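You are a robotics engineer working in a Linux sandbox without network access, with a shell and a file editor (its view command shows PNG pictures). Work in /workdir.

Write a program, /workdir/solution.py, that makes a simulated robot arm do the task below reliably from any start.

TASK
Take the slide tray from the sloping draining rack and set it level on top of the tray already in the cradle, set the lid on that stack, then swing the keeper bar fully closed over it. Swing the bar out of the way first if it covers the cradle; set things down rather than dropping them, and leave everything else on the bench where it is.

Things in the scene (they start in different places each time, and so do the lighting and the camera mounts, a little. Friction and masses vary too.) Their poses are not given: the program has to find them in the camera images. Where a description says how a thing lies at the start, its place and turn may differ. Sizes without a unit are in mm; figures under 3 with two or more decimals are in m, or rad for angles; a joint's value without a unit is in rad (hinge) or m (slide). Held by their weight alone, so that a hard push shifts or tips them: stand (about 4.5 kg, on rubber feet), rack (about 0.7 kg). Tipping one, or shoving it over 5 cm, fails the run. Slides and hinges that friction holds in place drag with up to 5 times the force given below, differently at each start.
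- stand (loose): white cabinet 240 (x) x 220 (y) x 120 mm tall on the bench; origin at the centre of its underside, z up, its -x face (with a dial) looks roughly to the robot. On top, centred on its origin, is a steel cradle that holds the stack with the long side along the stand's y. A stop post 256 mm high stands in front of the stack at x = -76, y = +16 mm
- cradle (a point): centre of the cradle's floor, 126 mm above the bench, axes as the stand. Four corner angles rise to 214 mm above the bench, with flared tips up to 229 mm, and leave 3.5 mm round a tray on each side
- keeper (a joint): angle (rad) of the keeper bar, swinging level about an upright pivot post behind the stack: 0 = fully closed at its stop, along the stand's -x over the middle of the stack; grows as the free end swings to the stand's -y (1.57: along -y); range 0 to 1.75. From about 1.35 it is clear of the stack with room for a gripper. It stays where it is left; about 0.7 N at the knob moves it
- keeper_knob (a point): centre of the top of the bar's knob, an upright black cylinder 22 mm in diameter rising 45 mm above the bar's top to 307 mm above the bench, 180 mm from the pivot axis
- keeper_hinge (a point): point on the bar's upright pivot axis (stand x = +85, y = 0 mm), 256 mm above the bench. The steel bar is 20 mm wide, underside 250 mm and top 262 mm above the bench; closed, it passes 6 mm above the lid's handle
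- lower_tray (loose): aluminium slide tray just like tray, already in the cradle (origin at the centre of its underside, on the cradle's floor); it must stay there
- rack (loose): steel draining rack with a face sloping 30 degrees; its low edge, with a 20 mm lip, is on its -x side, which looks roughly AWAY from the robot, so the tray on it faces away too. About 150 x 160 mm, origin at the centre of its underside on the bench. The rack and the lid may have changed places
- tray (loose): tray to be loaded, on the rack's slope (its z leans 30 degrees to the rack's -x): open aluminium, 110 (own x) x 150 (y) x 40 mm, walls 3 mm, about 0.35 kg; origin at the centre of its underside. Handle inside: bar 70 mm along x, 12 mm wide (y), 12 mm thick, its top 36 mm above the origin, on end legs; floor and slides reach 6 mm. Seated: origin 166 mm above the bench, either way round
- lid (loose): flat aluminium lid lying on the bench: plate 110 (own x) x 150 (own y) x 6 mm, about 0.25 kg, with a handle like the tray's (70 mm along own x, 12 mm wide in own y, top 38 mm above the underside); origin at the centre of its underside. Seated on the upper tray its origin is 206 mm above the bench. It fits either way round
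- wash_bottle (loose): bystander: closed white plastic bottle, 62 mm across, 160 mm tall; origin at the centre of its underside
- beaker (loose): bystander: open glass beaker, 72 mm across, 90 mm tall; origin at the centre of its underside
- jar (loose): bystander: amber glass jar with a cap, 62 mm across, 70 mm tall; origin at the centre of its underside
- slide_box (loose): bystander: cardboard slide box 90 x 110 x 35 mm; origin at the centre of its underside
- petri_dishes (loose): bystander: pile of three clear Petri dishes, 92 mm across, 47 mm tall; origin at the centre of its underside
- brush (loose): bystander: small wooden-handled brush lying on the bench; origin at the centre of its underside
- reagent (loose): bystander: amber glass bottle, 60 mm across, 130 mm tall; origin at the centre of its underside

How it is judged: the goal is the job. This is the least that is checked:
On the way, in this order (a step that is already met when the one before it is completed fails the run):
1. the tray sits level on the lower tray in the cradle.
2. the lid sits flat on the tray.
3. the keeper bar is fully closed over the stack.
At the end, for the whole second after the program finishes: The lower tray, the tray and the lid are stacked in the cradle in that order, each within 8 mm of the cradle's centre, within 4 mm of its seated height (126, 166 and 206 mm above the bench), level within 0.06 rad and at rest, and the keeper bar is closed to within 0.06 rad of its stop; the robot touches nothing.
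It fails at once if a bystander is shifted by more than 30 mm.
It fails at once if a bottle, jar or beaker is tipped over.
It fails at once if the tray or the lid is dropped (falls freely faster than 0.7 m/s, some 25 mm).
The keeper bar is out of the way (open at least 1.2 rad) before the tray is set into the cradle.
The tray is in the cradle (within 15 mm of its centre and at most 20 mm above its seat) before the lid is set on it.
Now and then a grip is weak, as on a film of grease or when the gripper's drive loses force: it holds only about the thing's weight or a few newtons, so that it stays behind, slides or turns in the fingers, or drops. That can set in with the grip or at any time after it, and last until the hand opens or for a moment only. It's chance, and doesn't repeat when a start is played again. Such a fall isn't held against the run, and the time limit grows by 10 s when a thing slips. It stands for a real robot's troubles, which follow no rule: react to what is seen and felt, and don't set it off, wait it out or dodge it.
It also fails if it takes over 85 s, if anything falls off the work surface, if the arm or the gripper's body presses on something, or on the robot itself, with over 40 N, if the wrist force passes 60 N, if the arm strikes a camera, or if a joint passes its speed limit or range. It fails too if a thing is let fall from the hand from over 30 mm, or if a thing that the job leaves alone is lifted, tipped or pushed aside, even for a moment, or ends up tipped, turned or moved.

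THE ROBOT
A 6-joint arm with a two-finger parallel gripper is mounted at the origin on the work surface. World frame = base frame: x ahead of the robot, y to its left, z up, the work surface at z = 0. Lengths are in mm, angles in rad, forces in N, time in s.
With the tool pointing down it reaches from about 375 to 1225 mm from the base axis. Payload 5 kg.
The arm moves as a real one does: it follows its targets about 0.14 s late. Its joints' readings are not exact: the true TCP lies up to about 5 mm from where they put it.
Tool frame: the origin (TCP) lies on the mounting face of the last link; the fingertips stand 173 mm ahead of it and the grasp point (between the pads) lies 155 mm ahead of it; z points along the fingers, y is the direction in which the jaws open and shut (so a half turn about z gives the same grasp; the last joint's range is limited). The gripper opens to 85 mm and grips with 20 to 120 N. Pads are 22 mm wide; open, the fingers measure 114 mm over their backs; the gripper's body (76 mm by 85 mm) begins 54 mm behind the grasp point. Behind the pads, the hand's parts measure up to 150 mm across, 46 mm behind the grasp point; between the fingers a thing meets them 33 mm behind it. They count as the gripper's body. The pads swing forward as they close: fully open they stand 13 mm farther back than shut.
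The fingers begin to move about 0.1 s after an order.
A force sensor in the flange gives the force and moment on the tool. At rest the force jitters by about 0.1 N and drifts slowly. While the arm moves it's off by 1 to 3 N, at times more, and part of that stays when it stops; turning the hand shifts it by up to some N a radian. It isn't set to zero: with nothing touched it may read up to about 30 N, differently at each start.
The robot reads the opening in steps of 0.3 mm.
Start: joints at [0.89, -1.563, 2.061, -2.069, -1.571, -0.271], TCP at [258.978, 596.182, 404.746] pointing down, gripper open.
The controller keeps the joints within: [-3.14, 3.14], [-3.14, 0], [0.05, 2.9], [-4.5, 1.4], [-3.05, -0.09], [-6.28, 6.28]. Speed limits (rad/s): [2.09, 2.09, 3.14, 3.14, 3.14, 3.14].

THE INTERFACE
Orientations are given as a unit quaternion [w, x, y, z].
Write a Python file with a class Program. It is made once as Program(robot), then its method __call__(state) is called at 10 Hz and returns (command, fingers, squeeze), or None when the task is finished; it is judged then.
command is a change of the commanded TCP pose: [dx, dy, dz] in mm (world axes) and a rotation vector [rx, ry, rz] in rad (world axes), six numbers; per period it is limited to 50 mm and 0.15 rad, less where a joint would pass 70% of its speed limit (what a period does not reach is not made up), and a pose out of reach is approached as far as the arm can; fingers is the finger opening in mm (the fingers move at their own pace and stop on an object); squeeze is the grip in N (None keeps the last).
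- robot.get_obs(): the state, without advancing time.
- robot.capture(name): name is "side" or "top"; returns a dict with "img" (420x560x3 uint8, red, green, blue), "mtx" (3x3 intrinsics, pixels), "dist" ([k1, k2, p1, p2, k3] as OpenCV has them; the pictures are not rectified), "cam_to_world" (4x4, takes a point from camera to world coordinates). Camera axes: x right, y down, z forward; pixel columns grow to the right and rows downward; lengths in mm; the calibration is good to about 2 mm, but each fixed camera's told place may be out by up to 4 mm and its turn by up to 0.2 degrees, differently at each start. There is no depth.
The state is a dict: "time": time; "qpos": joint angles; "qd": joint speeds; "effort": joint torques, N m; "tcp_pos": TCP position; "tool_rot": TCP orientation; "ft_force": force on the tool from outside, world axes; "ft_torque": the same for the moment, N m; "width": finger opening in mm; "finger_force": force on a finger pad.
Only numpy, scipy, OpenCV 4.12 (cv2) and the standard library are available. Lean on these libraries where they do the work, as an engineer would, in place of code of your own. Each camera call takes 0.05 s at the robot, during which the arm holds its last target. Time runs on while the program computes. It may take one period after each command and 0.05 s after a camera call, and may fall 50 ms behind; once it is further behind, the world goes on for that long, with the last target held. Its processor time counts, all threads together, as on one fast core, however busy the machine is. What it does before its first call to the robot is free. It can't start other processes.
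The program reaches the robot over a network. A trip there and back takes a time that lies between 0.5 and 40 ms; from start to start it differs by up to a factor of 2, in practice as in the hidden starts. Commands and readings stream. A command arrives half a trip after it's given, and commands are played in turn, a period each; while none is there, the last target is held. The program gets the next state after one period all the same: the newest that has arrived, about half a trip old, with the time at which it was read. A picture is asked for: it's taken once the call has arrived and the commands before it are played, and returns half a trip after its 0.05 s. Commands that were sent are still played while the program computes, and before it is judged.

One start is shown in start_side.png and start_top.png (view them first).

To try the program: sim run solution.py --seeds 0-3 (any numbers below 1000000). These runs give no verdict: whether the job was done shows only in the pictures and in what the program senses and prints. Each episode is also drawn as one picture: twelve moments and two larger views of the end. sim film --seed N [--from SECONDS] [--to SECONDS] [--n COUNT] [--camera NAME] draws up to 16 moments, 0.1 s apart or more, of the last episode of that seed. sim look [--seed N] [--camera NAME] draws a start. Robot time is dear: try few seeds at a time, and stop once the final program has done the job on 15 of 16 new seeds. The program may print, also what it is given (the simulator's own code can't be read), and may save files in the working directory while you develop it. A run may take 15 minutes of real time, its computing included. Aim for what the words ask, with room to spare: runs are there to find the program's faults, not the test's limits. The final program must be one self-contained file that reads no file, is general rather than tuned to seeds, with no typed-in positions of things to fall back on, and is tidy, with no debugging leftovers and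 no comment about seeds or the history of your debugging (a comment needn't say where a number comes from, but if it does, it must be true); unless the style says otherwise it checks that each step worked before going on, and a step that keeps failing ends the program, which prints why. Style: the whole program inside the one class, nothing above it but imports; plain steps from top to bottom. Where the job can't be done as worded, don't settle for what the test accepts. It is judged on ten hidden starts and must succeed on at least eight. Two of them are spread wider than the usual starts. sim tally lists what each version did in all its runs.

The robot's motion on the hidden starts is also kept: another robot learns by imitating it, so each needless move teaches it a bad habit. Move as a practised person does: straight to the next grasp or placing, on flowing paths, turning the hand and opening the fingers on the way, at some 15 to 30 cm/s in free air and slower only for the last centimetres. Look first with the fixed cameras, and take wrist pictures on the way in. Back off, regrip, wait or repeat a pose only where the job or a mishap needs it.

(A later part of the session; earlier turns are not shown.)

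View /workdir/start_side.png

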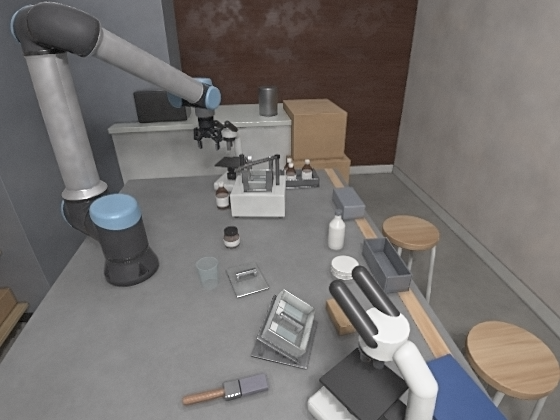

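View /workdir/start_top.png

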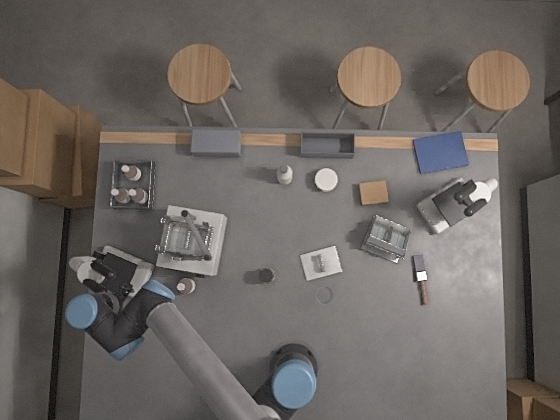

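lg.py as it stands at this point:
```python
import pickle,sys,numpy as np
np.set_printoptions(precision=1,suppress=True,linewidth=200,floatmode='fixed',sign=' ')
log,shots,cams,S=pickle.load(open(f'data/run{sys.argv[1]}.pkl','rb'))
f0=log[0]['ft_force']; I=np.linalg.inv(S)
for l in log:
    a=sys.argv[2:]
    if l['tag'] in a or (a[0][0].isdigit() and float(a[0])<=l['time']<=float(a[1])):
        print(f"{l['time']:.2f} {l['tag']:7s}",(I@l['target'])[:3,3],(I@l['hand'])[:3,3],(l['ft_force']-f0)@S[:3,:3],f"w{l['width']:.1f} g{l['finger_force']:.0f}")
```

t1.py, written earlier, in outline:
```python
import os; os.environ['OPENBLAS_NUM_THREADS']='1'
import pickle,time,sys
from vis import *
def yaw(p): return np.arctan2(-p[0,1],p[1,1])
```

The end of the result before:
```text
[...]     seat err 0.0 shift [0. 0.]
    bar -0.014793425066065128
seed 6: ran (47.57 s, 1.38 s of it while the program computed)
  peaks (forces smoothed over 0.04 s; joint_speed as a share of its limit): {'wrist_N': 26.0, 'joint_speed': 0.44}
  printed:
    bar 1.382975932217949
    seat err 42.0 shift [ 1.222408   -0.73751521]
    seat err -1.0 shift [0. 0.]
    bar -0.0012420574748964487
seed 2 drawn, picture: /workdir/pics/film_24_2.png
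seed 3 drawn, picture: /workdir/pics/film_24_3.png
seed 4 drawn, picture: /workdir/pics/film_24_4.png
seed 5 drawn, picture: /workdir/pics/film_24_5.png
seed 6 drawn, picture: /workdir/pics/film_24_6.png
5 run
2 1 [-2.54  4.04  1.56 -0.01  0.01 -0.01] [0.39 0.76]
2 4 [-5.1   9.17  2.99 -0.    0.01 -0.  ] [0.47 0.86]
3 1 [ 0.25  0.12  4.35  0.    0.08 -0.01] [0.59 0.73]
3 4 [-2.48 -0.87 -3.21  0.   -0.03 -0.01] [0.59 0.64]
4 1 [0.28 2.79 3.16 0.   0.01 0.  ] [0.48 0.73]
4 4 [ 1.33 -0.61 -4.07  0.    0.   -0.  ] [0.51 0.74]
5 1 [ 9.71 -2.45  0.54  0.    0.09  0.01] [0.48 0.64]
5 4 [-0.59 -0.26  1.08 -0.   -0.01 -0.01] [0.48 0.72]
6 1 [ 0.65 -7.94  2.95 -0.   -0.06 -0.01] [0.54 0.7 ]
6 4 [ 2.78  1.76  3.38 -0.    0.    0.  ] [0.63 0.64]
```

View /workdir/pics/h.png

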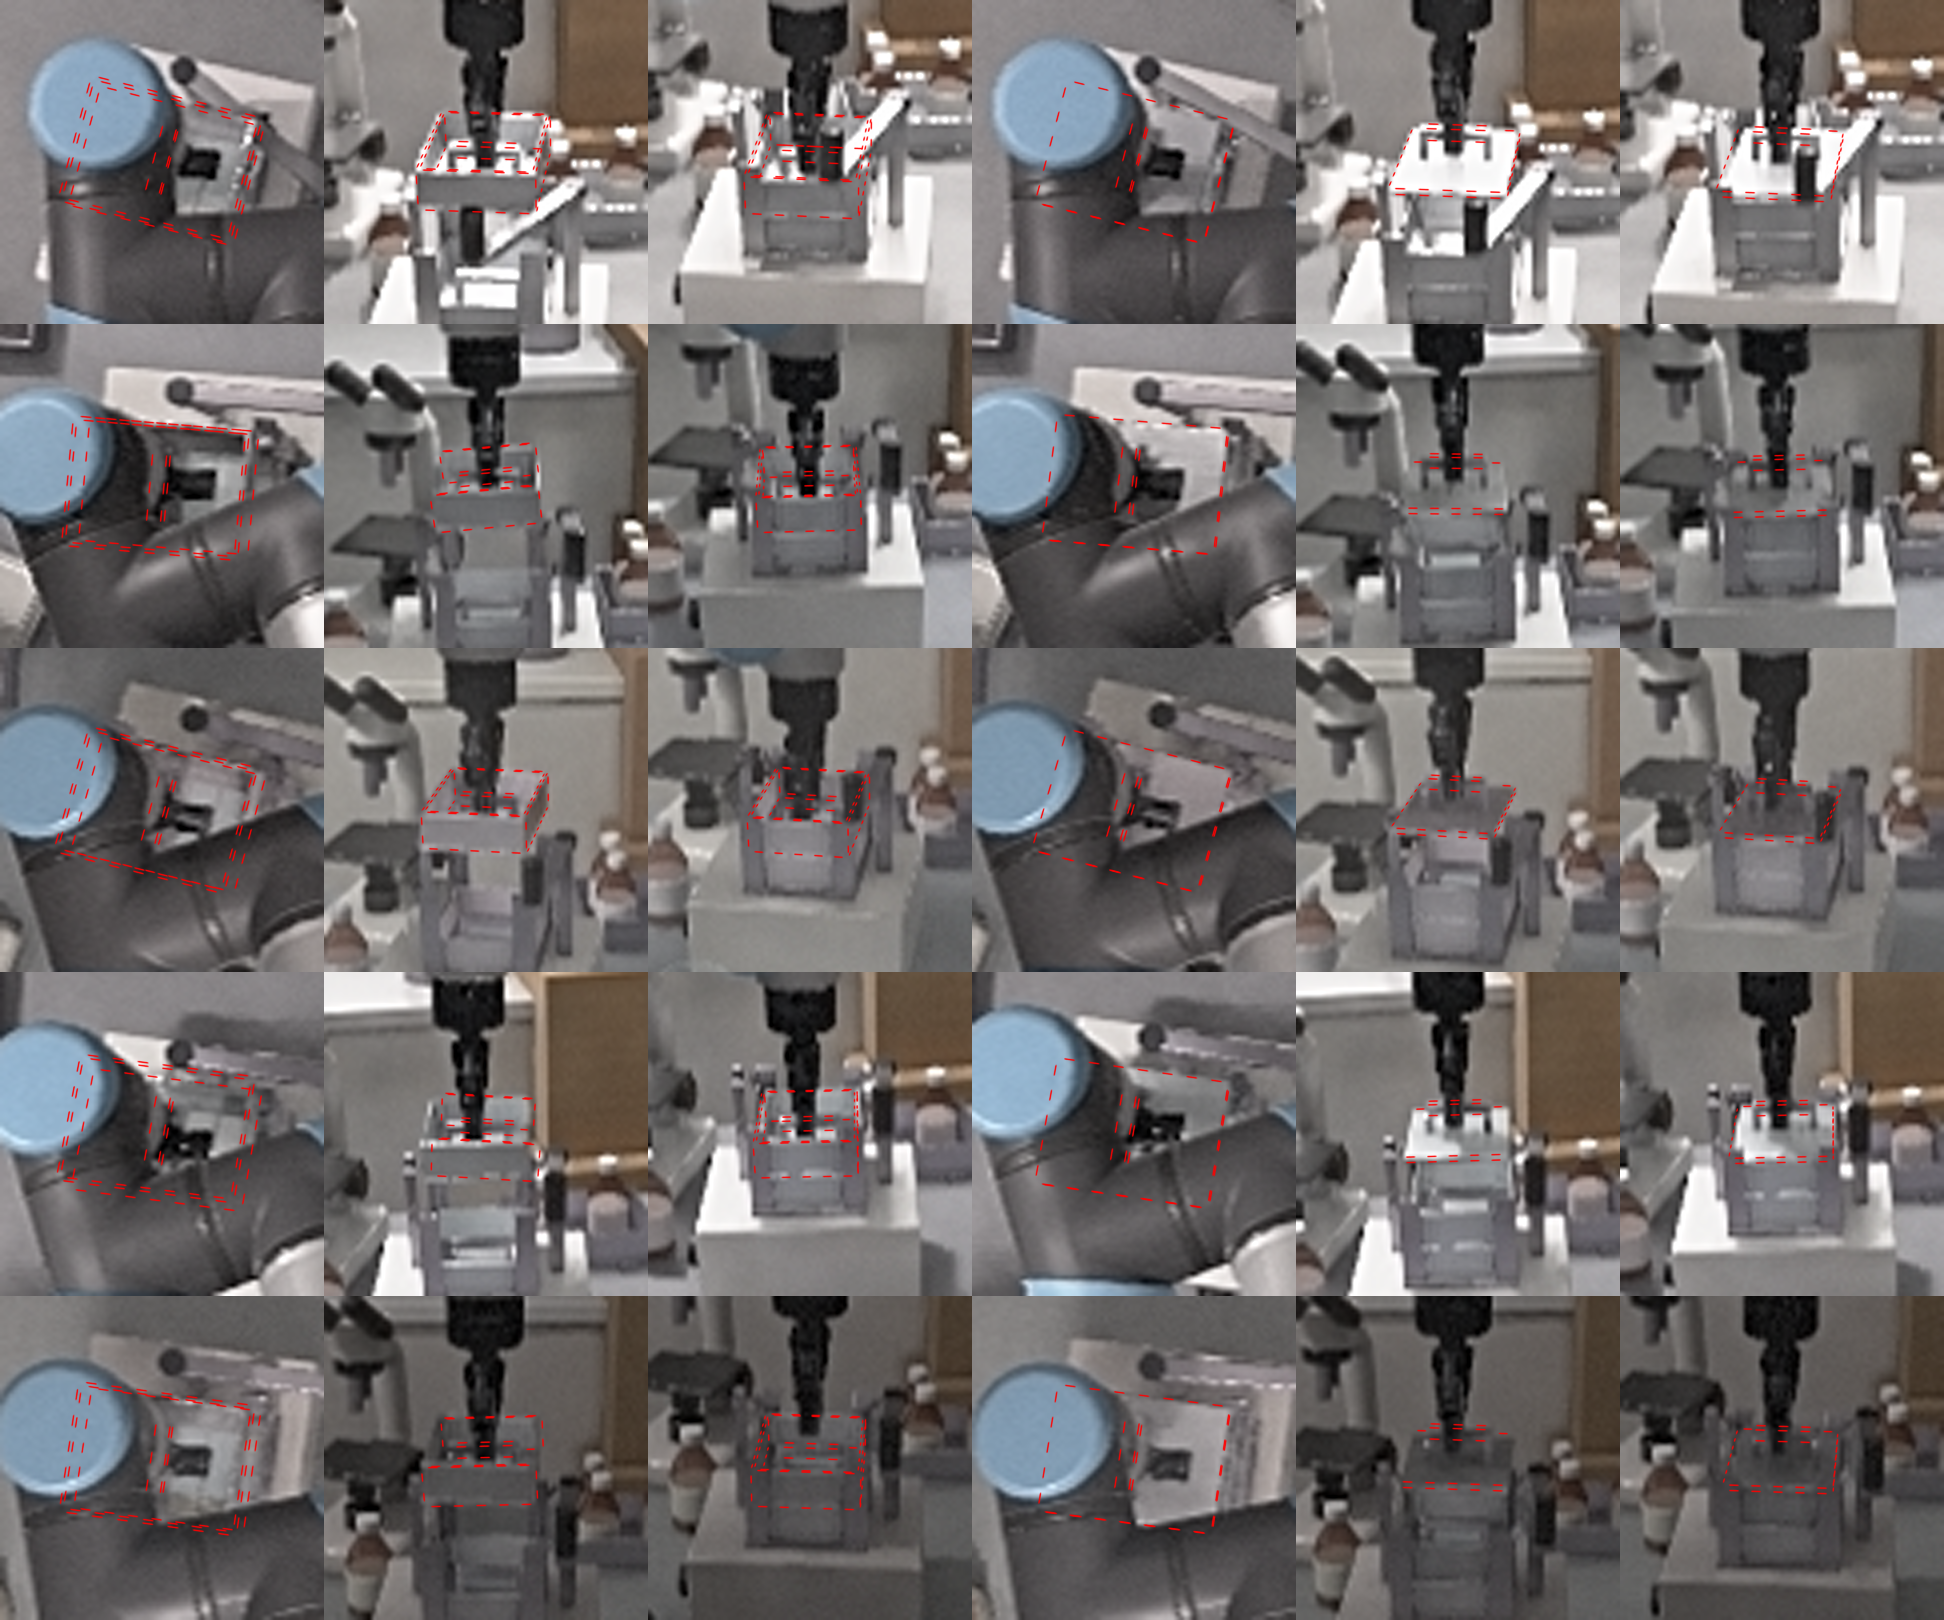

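```bash
cd /workdir; sim film --seed 2 --from 4 --to 18 --n 12 --camera top; python3 lg.py 3 close carry hover insert seated | head -125 | awk 'NR%2'; echo; python3 lg.py 6 close carry hover insert | head -90| awk 'NR%2'; echo; python3 lg.py 4 cage swing stop | awk 'NR%2'; python3 lg.py 4 insert seated | head -45 | awk 'NR%2'
```

```text
picture: /workdir/pics/part_0_2.png
8.87 close   [ 113.7 -526.8   68.6] [ 114.5 -527.3   70.3] [-2.4 -0.4 -0.2] w44.1 g0
9.07 close   [ 113.7 -526.8   68.6] [ 113.7 -526.8   68.7] [-1.9  0.1  0.2] w33.2 g0
9.27 close   [ 113.7 -526.8   68.6] [ 114.3 -527.2   69.2] [-2.3 -2.1 13.2] w11.3 g59
9.47 close   [ 113.7 -526.8   68.6] [ 114.3 -527.2   69.2] [-2.3 -2.1 13.4] w11.3 g59
9.67 carry   [ 113.7 -526.8   69.6] [ 114.3 -527.2   69.2] [-2.2 -2.1 13.4] w11.3 g59
9.87 carry   [ 113.7 -526.8   77.5] [ 113.9 -527.0   69.6] [-2.2 -0.4 -3.9] w11.3 g59
10.07 carry   [ 113.7 -526.8   95.4] [ 113.4 -526.7   75.4] [-2.1  0.3 -5.4] w11.3 g59
10.27 carry   [ 113.7 -526.8  129.4] [ 113.4 -526.7   91.0] [-1.8 -1.2 -5.4] w11.3 g59
10.47 carry   [ 113.5 -526.2  176.5] [ 113.5 -526.7  121.2] [-2.8 -0.5 -5.8] w11.3 g59
10.67 carry   [ 108.9 -513.3  217.2] [ 113.6 -526.3  165.3] [-2.1 -1.5 -4.9] w11.3 g59
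10.87 carry   [  97.4 -480.4  244.9] [ 110.3 -516.6  208.0] [-1.6 -2.2 -4.4] w11.3 g59
11.07 carry   [  82.8 -439.0  267.1] [ 100.4 -488.1  238.7] [-1.6 -0.9 -5.0] w11.3 g59
11.27 carry   [  68.3 -397.6  289.3] [  86.3 -448.1  261.9] [-2.8 -0.9 -5.5] w11.3 g59
11.47 carry   [  53.8 -356.2  311.4] [  71.8 -406.7  284.1] [-3.3 -1.0 -5.2] w11.3 g59
11.67 carry   [  39.3 -314.8  333.6] [  57.3 -365.4  306.3] [-2.3 -1.3 -5.5] w11.3 g59
11.87 carry   [  26.1 -272.5  352.7] [  42.7 -324.0  328.3] [-1.3 -0.6 -5.8] w11.3 g59
12.07 carry   [  17.9 -226.6  360.8] [  29.2 -281.9  348.1] [-3.2 -2.0 -5.1] w11.3 g59
12.27 carry   [  13.7 -178.0  359.8] [  19.9 -237.0  358.7] [-3.3 -1.1 -3.8] w11.3 g59
12.47 carry   [   9.9 -129.0  358.0] [  14.8 -189.1  359.8] [-3.3 -1.7 -5.6] w11.3 g59
12.67 carry   [  6.2 -80.1 356.1] [  11.0 -140.3  358.1] [-2.8 -1.0 -4.7] w11.3 g59
12.87 carry   [  2.6 -33.3 352.9] [  7.2 -91.4 356.2] [-3.1 -1.2 -5.4] w11.3 g59
13.07 carry   [  0.4  -5.5 339.1] [  3.6 -44.2 353.4] [-2.8 -0.4 -4.6] w11.3 g59
13.27 carry   [   0.0    0.0  314.6] [  0.9 -11.7 342.1] [-3.8 -0.4 -4.9] w11.3 g59
13.47 carry   [   0.0    0.0  299.8] [ -0.1  -1.1 319.9] [-2.3 -0.6 -4.9] w11.3 g59
13.67 hover   [   0.0    0.0  298.0] [ -0.3  -0.2 302.4] [-2.7 -0.9 -5.3] w11.3 g59
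13.87 hover   [   0.0    0.0  298.0] [ -0.3  -0.2 297.8] [-3.1 -1.0 -4.8] w11.3 g59
14.19 hover   [   0.0    0.0  293.5] [ -0.2  -0.1 297.5] [-3.0 -0.8 -4.3] w11.3 g59
14.39 hover   [   0.0    0.0  281.1] [ -0.2  -0.1 294.3] [-2.9 -1.4 -4.0] w11.3 g59
14.59 hover   [   0.0    0.0  272.1] [ -0.2  -0.1 283.7] [-3.3 -1.0 -4.7] w11.3 g59
14.79 hover   [   0.0    0.0  271.0] [ -0.3  -0.2 273.5] [-3.1 -1.1 -5.5] w11.3 g59
14.99 insert  [   0.0    0.0  268.5] [ -0.3  -0.2 270.7] [-3.0 -1.0 -4.9] w11.3 g59
15.32 insert  [   0.0    0.0  263.5] [ -0.2  -0.1 269.0] [-3.1 -1.0 -4.5] w11.3 g59
15.53 insert  [   0.0    0.0  258.5] [ -0.3  -0.1 264.2] [-2.4 -1.1 -5.1] w11.3 g59
15.72 insert  [   0.0    0.0  253.5] [ -0.3  -0.1 259.2] [-2.0 -1.2 -4.8] w11.3 g59
15.93 insert  [   0.0    0.0  248.5] [ -0.3  -0.1 254.2] [-2.5 -1.3 -4.4] w11.3 g59
16.12 insert  [   0.0    0.0  243.5] [ -0.3  -0.1 249.2] [-2.9 -1.4 -4.9] w11.3 g59
16.32 insert  [   0.0    0.0  238.5] [ -0.3  -0.1 244.2] [-2.9 -1.1 -4.7] w11.3 g59
16.52 insert  [   0.0    0.0  233.5] [ -0.3  -0.1 239.2] [-3.1 -1.2 -4.8] w11.3 g59
16.73 insert  [   0.0    0.0  228.5] [ -0.3  -0.1 234.2] [-2.9 -1.4 -4.7] w11.3 g59
16.93 insert  [   0.0    0.0  223.5] [ -0.3  -0.1 229.2] [-3.2 -0.2 -4.6] w11.3 g59
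17.12 insert  [   0.0    0.0  218.5] [ -0.3  -0.1 224.2] [-2.5 -1.1 -4.5] w11.3 g59
17.32 insert  [   0.0    0.0  213.5] [ -0.3  -0.1 219.2] [-2.4 -1.1 -4.7] w11.3 g59
17.52 insert  [   0.0    0.0  208.5] [ -0.3  -0.1 214.2] [-2.8 -0.9 -5.4] w11.3 g59
17.73 insert  [   0.0    0.0  205.0] [ -0.3  -0.1 209.2] [-2.2 -0.8 -4.4] w11.3 g59
17.93 insert  [   0.0    0.0  203.0] [ -0.3  -0.2 205.2] [-2.3 -0.4 -4.7] w11.3 g59
18.12 insert  [   0.0    0.0  201.0] [ -0.3  -0.1 203.1] [-2.8 -1.2 -4.6] w11.3 g59
18.32 insert  [   0.0    0.0  199.0] [ -0.3  -0.1 201.0] [-2.1 -1.1 -4.2] w11.3 g59
18.52 insert  [   0.0    0.0  197.0] [ -0.3  -0.1 199.1] [-2.0 -1.3 -4.6] w11.3 g59
18.73 insert  [   0.0    0.0  195.0] [ -0.3  -0.1 197.1] [-2.3 -0.7 -4.9] w11.3 g59
18.93 insert  [   0.0    0.0  193.0] [ -0.3  -0.1 195.1] [-2.6 -0.7 -4.7] w11.3 g59
19.12 insert  [   0.0    0.0  191.0] [ -0.3  -0.1 193.1] [-2.9 -0.8 -4.7] w11.3 g59
19.32 seated  [   0.0    0.0  190.0] [ -0.3  -0.1 191.1] [-3.1 -1.8 -1.2] w11.3 g59
19.52 seated  [   0.0    0.0  190.0] [   0.4    0.2  190.8] [-5.7 -3.1 11.2] w11.3 g62
25.66 close   [   8.8 -828.6   34.0] [   8.7 -828.5   34.5] [-2.7 -1.1 -0.2] w44.1 g0
25.86 close   [   8.8 -828.6   34.0] [   8.8 -828.6   34.0] [-2.7 -1.5 -0.2] w18.1 g0
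26.06 close   [   8.8 -828.6   34.0] [   8.9 -828.8   34.2] [-2.6 -1.3  2.4] w10.9 g60
26.26 close   [   8.8 -828.6   34.0] [   8.9 -828.8   34.2] [-2.7 -0.9  3.0] w10.9 g60
26.46 carry   [   8.8 -828.6   38.0] [   8.9 -828.7   34.2] [-2.5 -1.5 -0.5] w10.9 g59
26.66 carry   [   8.8 -828.6   50.3] [   8.7 -828.4   36.8] [-2.7 -0.9 -2.8] w10.9 g59
26.86 carry   [   8.8 -828.6   76.4] [   8.7 -828.4   47.3] [-2.8 -1.6 -3.2] w10.9 g59
27.06 carry   [   8.8 -828.6  118.9] [   8.7 -828.4   70.0] [-2.3 -2.0 -3.9] w10.9 g59
27.26 carry   [   8.8 -828.6  168.4] [   8.8 -828.6  108.7] [-4.0 -1.0 -4.5] w10.9 g59
27.46 carry   [   9.0 -817.3  209.2] [   9.0 -828.6  156.9] [-2.0 -1.3 -3.4] w10.9 g59

9.21 close   [  15.2 -297.8   76.0] [  16.0 -297.4   77.8] [ 1.4 -4.2 -2.5] w44.1 g0
9.41 close   [  15.2 -297.8   76.0] [  15.2 -297.8   76.1] [ 2.2 -4.1 -2.1] w33.2 g0
9.61 close   [  15.2 -297.8   76.0] [  15.4 -297.8   76.2] [ 2.3 -4.1  2.6] w10.9 g60
9.81 close   [  15.2 -297.8   76.0] [  15.4 -297.8   76.2] [ 2.1 -3.6  3.0] w10.9 g60
10.01 carry   [  15.2 -297.8   77.0] [  15.4 -297.8   76.2] [ 2.0 -3.7  2.6] w10.9 g60
10.21 carry   [  15.2 -297.8   84.8] [  15.1 -297.8   76.7] [ 1.9 -4.5 -4.8] w10.9 g59
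10.41 carry   [  15.2 -297.8  102.8] [  15.0 -297.8   82.9] [ 0.6 -3.9 -5.5] w10.9 g59
10.61 carry   [  15.2 -297.8  136.7] [  15.0 -297.8   98.4] [ 1.2 -4.0 -5.8] w10.9 g59
10.81 carry   [  15.2 -297.4  183.9] [  15.1 -297.8  128.6] [ 1.6 -4.0 -6.8] w10.9 g59
11.01 carry   [  15.8 -292.7  232.0] [  15.5 -297.5  172.9] [ 1.1 -2.9 -4.9] w10.9 g59
11.21 carry   [  17.2 -282.3  278.8] [  16.1 -293.8  220.9] [ 2.8 -4.0 -4.7] w10.9 g59
11.41 carry   [  18.6 -269.2  324.1] [  17.2 -284.7  267.9] [ 2.2 -4.0 -4.0] w10.9 g59
11.61 carry   [  18.3 -244.3  353.9] [  18.6 -272.1  313.5] [ 3.0 -4.4 -2.1] w10.9 g59
11.81 carry   [  15.5 -202.1  360.8] [  18.6 -250.1  347.3] [ 3.0 -6.3 -0.5] w10.9 g59
12.01 carry   [  11.8 -153.2  358.9] [  16.4 -211.9  359.5] [ 2.8 -6.1 -1.4] w10.9 g59
12.21 carry   [   8.0 -104.3  357.0] [  12.9 -164.2  359.1] [ 3.2 -4.9 -1.7] w10.9 g59
12.41 carry   [  4.3 -55.4 355.1] [   9.1 -115.4  357.3] [ 3.0 -4.8 -2.2] w10.9 g59
12.61 carry   [  1.3 -16.3 347.7] [  5.4 -66.7 355.3] [ 4.5 -5.9 -2.3] w10.9 g59
12.81 carry   [  0.1  -0.8 327.0] [  2.1 -25.0 349.4] [ 2.6 -4.2 -1.7] w10.9 g59
13.01 carry   [ -0.0  -0.0 305.4] [  0.4  -4.0 331.8] [ 2.7 -4.6 -2.3] w10.9 g59
13.21 carry   [ -0.0  -0.0 298.0] [ -0.1  -0.3 309.8] [ 4.1 -4.5 -3.0] w10.9 g59
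13.41 hover   [ -0.0  -0.0 298.0] [ -0.3  -0.1 299.0] [ 3.2 -5.1 -2.8] w10.9 g59
13.61 hover   [ -0.0  -0.0 296.9] [ -0.2  -0.1 297.8] [ 3.6 -5.1 -2.2] w10.9 g59
13.95 hover   [ -0.0  -0.0 287.9] [ -0.1  -0.0 296.9] [ 3.2 -5.2 -2.0] w10.9 g59
14.15 hover   [ -0.0  -0.0 275.5] [ -0.1  -0.0 289.9] [ 3.4 -4.7 -1.3] w10.9 g59
14.35 hover   [ -0.0  -0.0 271.0] [ -0.2  -0.1 278.0] [ 3.6 -4.8 -2.2] w10.9 g59
14.55 hover   [ -0.0  -0.0 271.0] [ -0.2  -0.1 271.6] [ 3.1 -5.1 -2.2] w10.9 g59
14.88 insert  [ -0.0  -0.0 266.0] [ -0.1  -0.0 270.6] [ 3.4 -4.9 -1.2] w10.9 g59
15.08 insert  [ -0.0  -0.0 261.0] [ -0.1  -0.0 266.9] [ 3.5 -5.1 -1.8] w10.9 g59
15.28 insert  [ -0.0  -0.0 256.0] [ -0.2  -0.1 261.9] [ 3.5 -4.7 -2.2] w10.9 g59
15.48 insert  [ -0.0  -0.0 251.0] [ -0.2  -0.1 256.9] [ 3.1 -4.8 -2.3] w10.9 g59
15.68 insert  [ -0.0  -0.0 246.0] [ -0.2  -0.1 251.9] [ 3.8 -4.4 -2.0] w10.9 g59
15.88 insert  [ -0.0  -0.0 241.0] [ -0.1  -0.1 246.9] [ 4.3 -5.0 -1.0] w10.9 g59
16.08 insert  [  0.6  -0.4 241.0] [   0.9    0.1  243.4] [ 7.9 -7.9 14.9] w10.9 g61
16.28 insert  [  1.3  -0.7 241.0] [  1.5  -0.1 242.4] [ 6.2 -5.6 14.2] w10.9 g61
16.48 insert  [  1.3  -0.7 241.0] [  1.9  -0.3 242.1] [ 2.4 -2.9 14.0] w10.9 g61
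16.68 insert  [  1.3  -0.7 241.0] [  1.9  -0.3 242.0] [ 2.3 -3.2 14.0] w10.9 g61
16.88 insert  [  1.3  -0.7 241.0] [  1.9  -0.3 242.0] [ 2.3 -3.6 13.8] w10.9 g61
17.08 insert  [  1.3  -0.7 241.0] [  1.9  -0.3 242.0] [ 2.6 -3.3 13.8] w10.9 g61
17.28 insert  [  1.3  -0.7 241.0] [  1.9  -0.3 242.0] [ 2.3 -3.3 13.8] w10.9 g61
17.48 insert  [  1.3  -0.7 241.0] [  1.9  -0.3 242.0] [ 3.3 -3.1 12.6] w10.9 g61
17.68 insert  [  1.3  -0.6 241.0] [  1.9  -0.3 242.0] [ 3.3 -2.7 12.5] w10.9 g61
17.88 insert  [  1.3  -0.6 241.0] [  1.9  -0.3 242.0] [ 3.4 -3.1 12.7] w10.9 g61
18.08 insert  [  1.3  -0.6 241.0] [  1.9  -0.3 242.0] [ 2.9 -3.3 12.6] w10.9 g61
18.28 insert  [  1.3  -0.6 241.0] [  1.9  -0.3 242.0] [ 3.0 -3.3 12.5] w10.9 g61

3.81 cage    [-71.0 -89.8 292.0] [-71.1 -89.8 296.0] [-1.2  3.4  0.0] w47.9 g0
4.01 cage    [-71.0 -89.8 292.0] [-71.1 -89.8 292.2] [-1.2  3.8  0.0] w37.3 g0
4.21 swing   [-66.6 -96.3 292.0] [-71.0 -89.9 292.0] [-1.0  4.0  0.2] w23.9 g0
4.41 swing   [ -52.2 -114.8  292.0] [-67.8 -94.6 292.0] [-5.5  5.2  1.4] w23.9 g1
4.61 swing   [ -30.1 -136.8  292.0] [ -55.8 -110.3  291.9] [-5.1  4.4  0.4] w23.9 g1
4.81 swing   [  -4.6 -154.7  292.0] [ -35.3 -131.8  291.8] [-4.9  1.8  1.0] w23.9 g1
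5.01 swing   [  23.7 -168.0  292.0] [ -10.6 -150.6  291.8] [-5.5  1.4 -0.7] w23.9 g2
5.21 swing   [  53.8 -176.1  292.0] [  17.0 -164.9  291.8] [-4.1 -0.7 -0.6] w23.9 g2
5.41 swing   [  77.0 -179.5  292.0] [  46.5 -174.3  291.8] [-3.7 -2.5 -0.7] w23.9 g2
5.61 swing   [  84.9 -180.0  292.0] [  71.7 -178.8  291.8] [-1.3  0.7 -1.6] w23.9 g1
5.81 swing   [  84.9 -180.0  292.0] [  83.1 -179.8  291.8] [-1.0  2.4 -0.5] w23.9 g1
36.92 cage    [  84.9 -180.0  292.0] [  84.8 -180.0  293.1] [ 5.6  7.5 -0.1] w47.9 g0
37.12 swing   [  82.9 -179.9  292.0] [  84.8 -180.0  292.0] [ 3.0  5.7  2.6] w24.3 g1
37.32 swing   [  67.0 -178.1  292.0] [  83.3 -179.9  292.0] [ 5.8  6.7 -0.2] w23.9 g0
37.52 swing   [  37.8 -172.3  292.0] [  70.9 -178.6  292.1] [ 9.5  2.7  0.1] w23.9 g1
37.72 swing   [   8.1 -161.3  292.0] [  44.6 -173.7  292.0] [ 9.5  3.7 -1.1] w23.9 g1
37.92 swing   [ -19.2 -145.1  292.0] [  15.0 -163.6  292.1] [ 9.7  5.8 -1.6] w23.9 g1
38.12 swing   [ -43.2 -124.4  292.0] [ -12.8 -148.6  292.2] [ 10.0   5.0   0.5] w23.9 g1
38.32 swing   [-63.1 -99.8 292.0] [ -37.4 -129.0  292.2] [11.0  4.0 -0.7] w23.9 g1
38.52 swing   [-78.5 -72.1 292.0] [ -58.3 -105.3  292.2] [ 9.8  3.0  0.4] w23.9 g1
38.72 swing   [-88.7 -42.1 292.0] [-74.6 -78.4 292.2] [10.8  1.4 -0.6] w23.9 g1
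38.92 swing   [-93.5 -18.7 292.0] [-86.0 -49.1 292.2] [ 9.6 -0.4 -0.2] w23.9 g1
39.12 swing   [-94.7 -10.8 292.0] [-92.2 -23.9 292.1] [ 9.6  0.2  0.5] w23.9 g1
39.32 stop    [-94.8  -9.4 292.0] [-94.3 -12.5 292.1] [ 9.1 -0.4  0.2] w23.9 g1
39.52 stop    [-94.9  -6.5 292.0] [-94.6 -10.0 292.1] [ 9.3 -1.1 -0.0] w23.9 g1
39.72 stop    [-95.0  -3.6 292.0] [-94.7  -7.2 292.1] [ 9.8 -1.3  0.5] w23.9 g1
39.92 stop    [-95.0  -0.7 292.0] [-94.8  -4.3 292.1] [ 8.7 -1.4  0.7] w23.9 g1
40.12 stop    [-95.0   2.2 292.0] [-94.8  -1.4 292.1] [ 8.4 -1.5  0.5] w23.9 g1
40.32 stop    [-95.0   3.6 292.0] [-94.8   1.2 292.0] [  8.4 -14.3   6.1] w23.9 g7
40.52 stop    [-95.0   3.6 292.0] [-94.7   2.8 292.2] [  4.1 -21.1  13.3] w23.9 g11
40.72 stop    [-95.0   3.6 292.0] [-94.7   2.9 292.3] [  4.4 -21.2  13.4] w23.9 g11
40.92 stop    [-95.0   3.6 298.8] [-95.0   3.6 292.1] [ 7.0  0.2 -0.1] w47.5 g0
41.12 stop    [-95.0   3.6 319.2] [-95.0   3.5 297.0] [ 6.2  0.9 -1.5] w47.9 g0
41.32 stop    [-95.0   3.6 344.7] [-95.0   3.6 314.2] [ 7.1  1.4 -1.0] w47.9 g0
41.52 stop    [-95.0   3.6 358.3] [-94.9   3.7 339.0] [ 7.3  1.1  0.4] w47.9 g0
16.04 insert  [   0.0    0.0  268.5] [ -0.2  -0.1 270.8] [ 6.7  1.2 -2.7] w10.9 g59
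16.38 insert  [   0.0    0.0  263.5] [ -0.1  -0.1 269.1] [ 6.5  0.8 -2.5] w10.9 g59
16.57 insert  [   0.0    0.0  258.5] [ -0.2  -0.1 264.3] [ 7.3  1.2 -2.8] w10.9 g59
16.77 insert  [   0.0    0.0  253.5] [ -0.2  -0.1 259.3] [ 6.8  1.2 -2.5] w10.9 g59
16.98 insert  [   0.0    0.0  248.5] [ -0.2  -0.1 254.3] [ 6.6  0.7 -2.4] w10.9 g59
17.18 insert  [   0.0    0.0  243.5] [ -0.2  -0.1 249.3] [ 6.2  1.0 -2.4] w10.9 g59
17.38 insert  [   0.0    0.0  238.5] [ -0.2  -0.1 244.4] [ 6.9  1.7 -2.2] w10.9 g59
17.57 insert  [   0.0    0.0  233.5] [ -0.2  -0.1 239.4] [ 7.4  1.8 -2.3] w10.9 g59
17.77 insert  [   0.0    0.0  228.5] [ -0.2  -0.1 234.4] [ 7.6  1.4 -2.5] w10.9 g59
17.98 insert  [   0.0    0.0  223.5] [ -0.2  -0.1 229.4] [ 7.0  1.4 -2.5] w10.9 g59
18.18 insert  [   0.0    0.0  218.5] [ -0.1  -0.1 224.4] [ 7.6  0.7 -2.3] w10.9 g59
18.38 insert  [   0.0    0.0  213.5] [ -0.1  -0.1 219.4] [ 7.9  0.9 -2.8] w10.9 g59
18.57 insert  [   0.0    0.0  208.5] [ -0.1  -0.1 214.4] [ 7.0  0.8 -2.7] w10.9 g59
18.77 insert  [   0.0    0.0  205.0] [ -0.1  -0.1 209.4] [ 7.5  1.1 -2.2] w10.9 g59
18.98 insert  [   0.0    0.0  203.0] [ -0.1  -0.1 205.4] [ 7.6  0.9 -2.3] w10.9 g59
19.18 insert  [   0.0    0.0  201.0] [ -0.1  -0.1 203.3] [ 7.7  1.4 -2.6] w10.9 g59
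19.38 insert  [   0.0    0.0  199.0] [ -0.1  -0.1 201.3] [ 7.8  1.3 -2.2] w10.9 g59
19.57 insert  [   0.0    0.0  197.0] [ -0.1  -0.1 199.3] [ 7.6  1.8 -2.1] w10.9 g59
19.77 insert  [   0.0    0.0  195.0] [ -0.1  -0.1 197.3] [ 7.4  1.3 -2.4] w10.9 g59
19.98 seated  [   0.0    0.0  194.0] [ -0.1  -0.1 195.3] [ 4.5 -0.5  7.4] w10.9 g60
20.18 seated  [   0.0    0.0  194.0] [   0.6    0.4  195.1] [ 3.5 -1.2 16.8] w10.9 g61
31.38 insert  [   0.0    0.0  267.0] [ -0.2  -0.1 271.5] [ 6.4  0.9 -3.1] w10.9 g58
31.58 insert  [   0.0    0.0  262.0] [ -0.2  -0.1 267.8] [ 6.5  0.3 -3.0] w10.9 g58
Exception ignored on flushing sys.stdout:
BrokenPipeError: [Errno 32] Broken pipe
Traceback (most recent call last):
  File "/workdir/lg.py", line 8, in <module>
    print(f"{l['time']:.2f} {l['tag']:7s}",(I@l['target'])[:3,3],(I@l['hand'])[:3,3],(l['ft_force']-f0)@S[:3,:3],f"w{l['width']:.1f} g{l['finger_force']:.0f}")
    ~~~~~^^^^^^^^^^^^^^^^^^^^^^^^^^^^^^^^^^^^^^^^^^^^^^^^^^^^^^^^^^^^^^^^^^^^^^^^^^^^^^^^^^^^^^^^^^^^^^^^^^^^^^^^^^^^^^^^^^^^^^^^^^^^^^^^^^^^^^^^^^^^^^^^^^^^^^
BrokenPipeError: [Errno 32] Broken pipe
```

View /workdir/pics/part_0_2.png

View /workdir/pics/film_24_2.png

```bash
cd /workdir; cat > t3.py <<'E'
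from t1 import *
rows=[]
for i in (2,3,4,6):
    log,shots,cams,S=pickle.load(open(f'data/run{i}.pkl','rb')); v=Vision(); v.load(shots[0]); v.cameras=dict(cams)
    a={2:.707,3:1.217,4:.522,6:1.383}[i]
    row=[draw(v,0,v.BAR,S@v.pose((85,0,0),a),n,30,7) for n in('top','side')]
    v.load(shots[1]); v.cameras=dict(cams); p=shots[1]['hand']@v.pose((0,0,-33))
    row+=[draw(v,0,v.TRAY,p,n,30,7) for n in('top','side')]
    rows.append(np.hstack(row))
cv2.imwrite('pics/h.png',np.vstack(rows)[...,::-1])
E
python3 t3.py
```

View /workdir/pics/h.png

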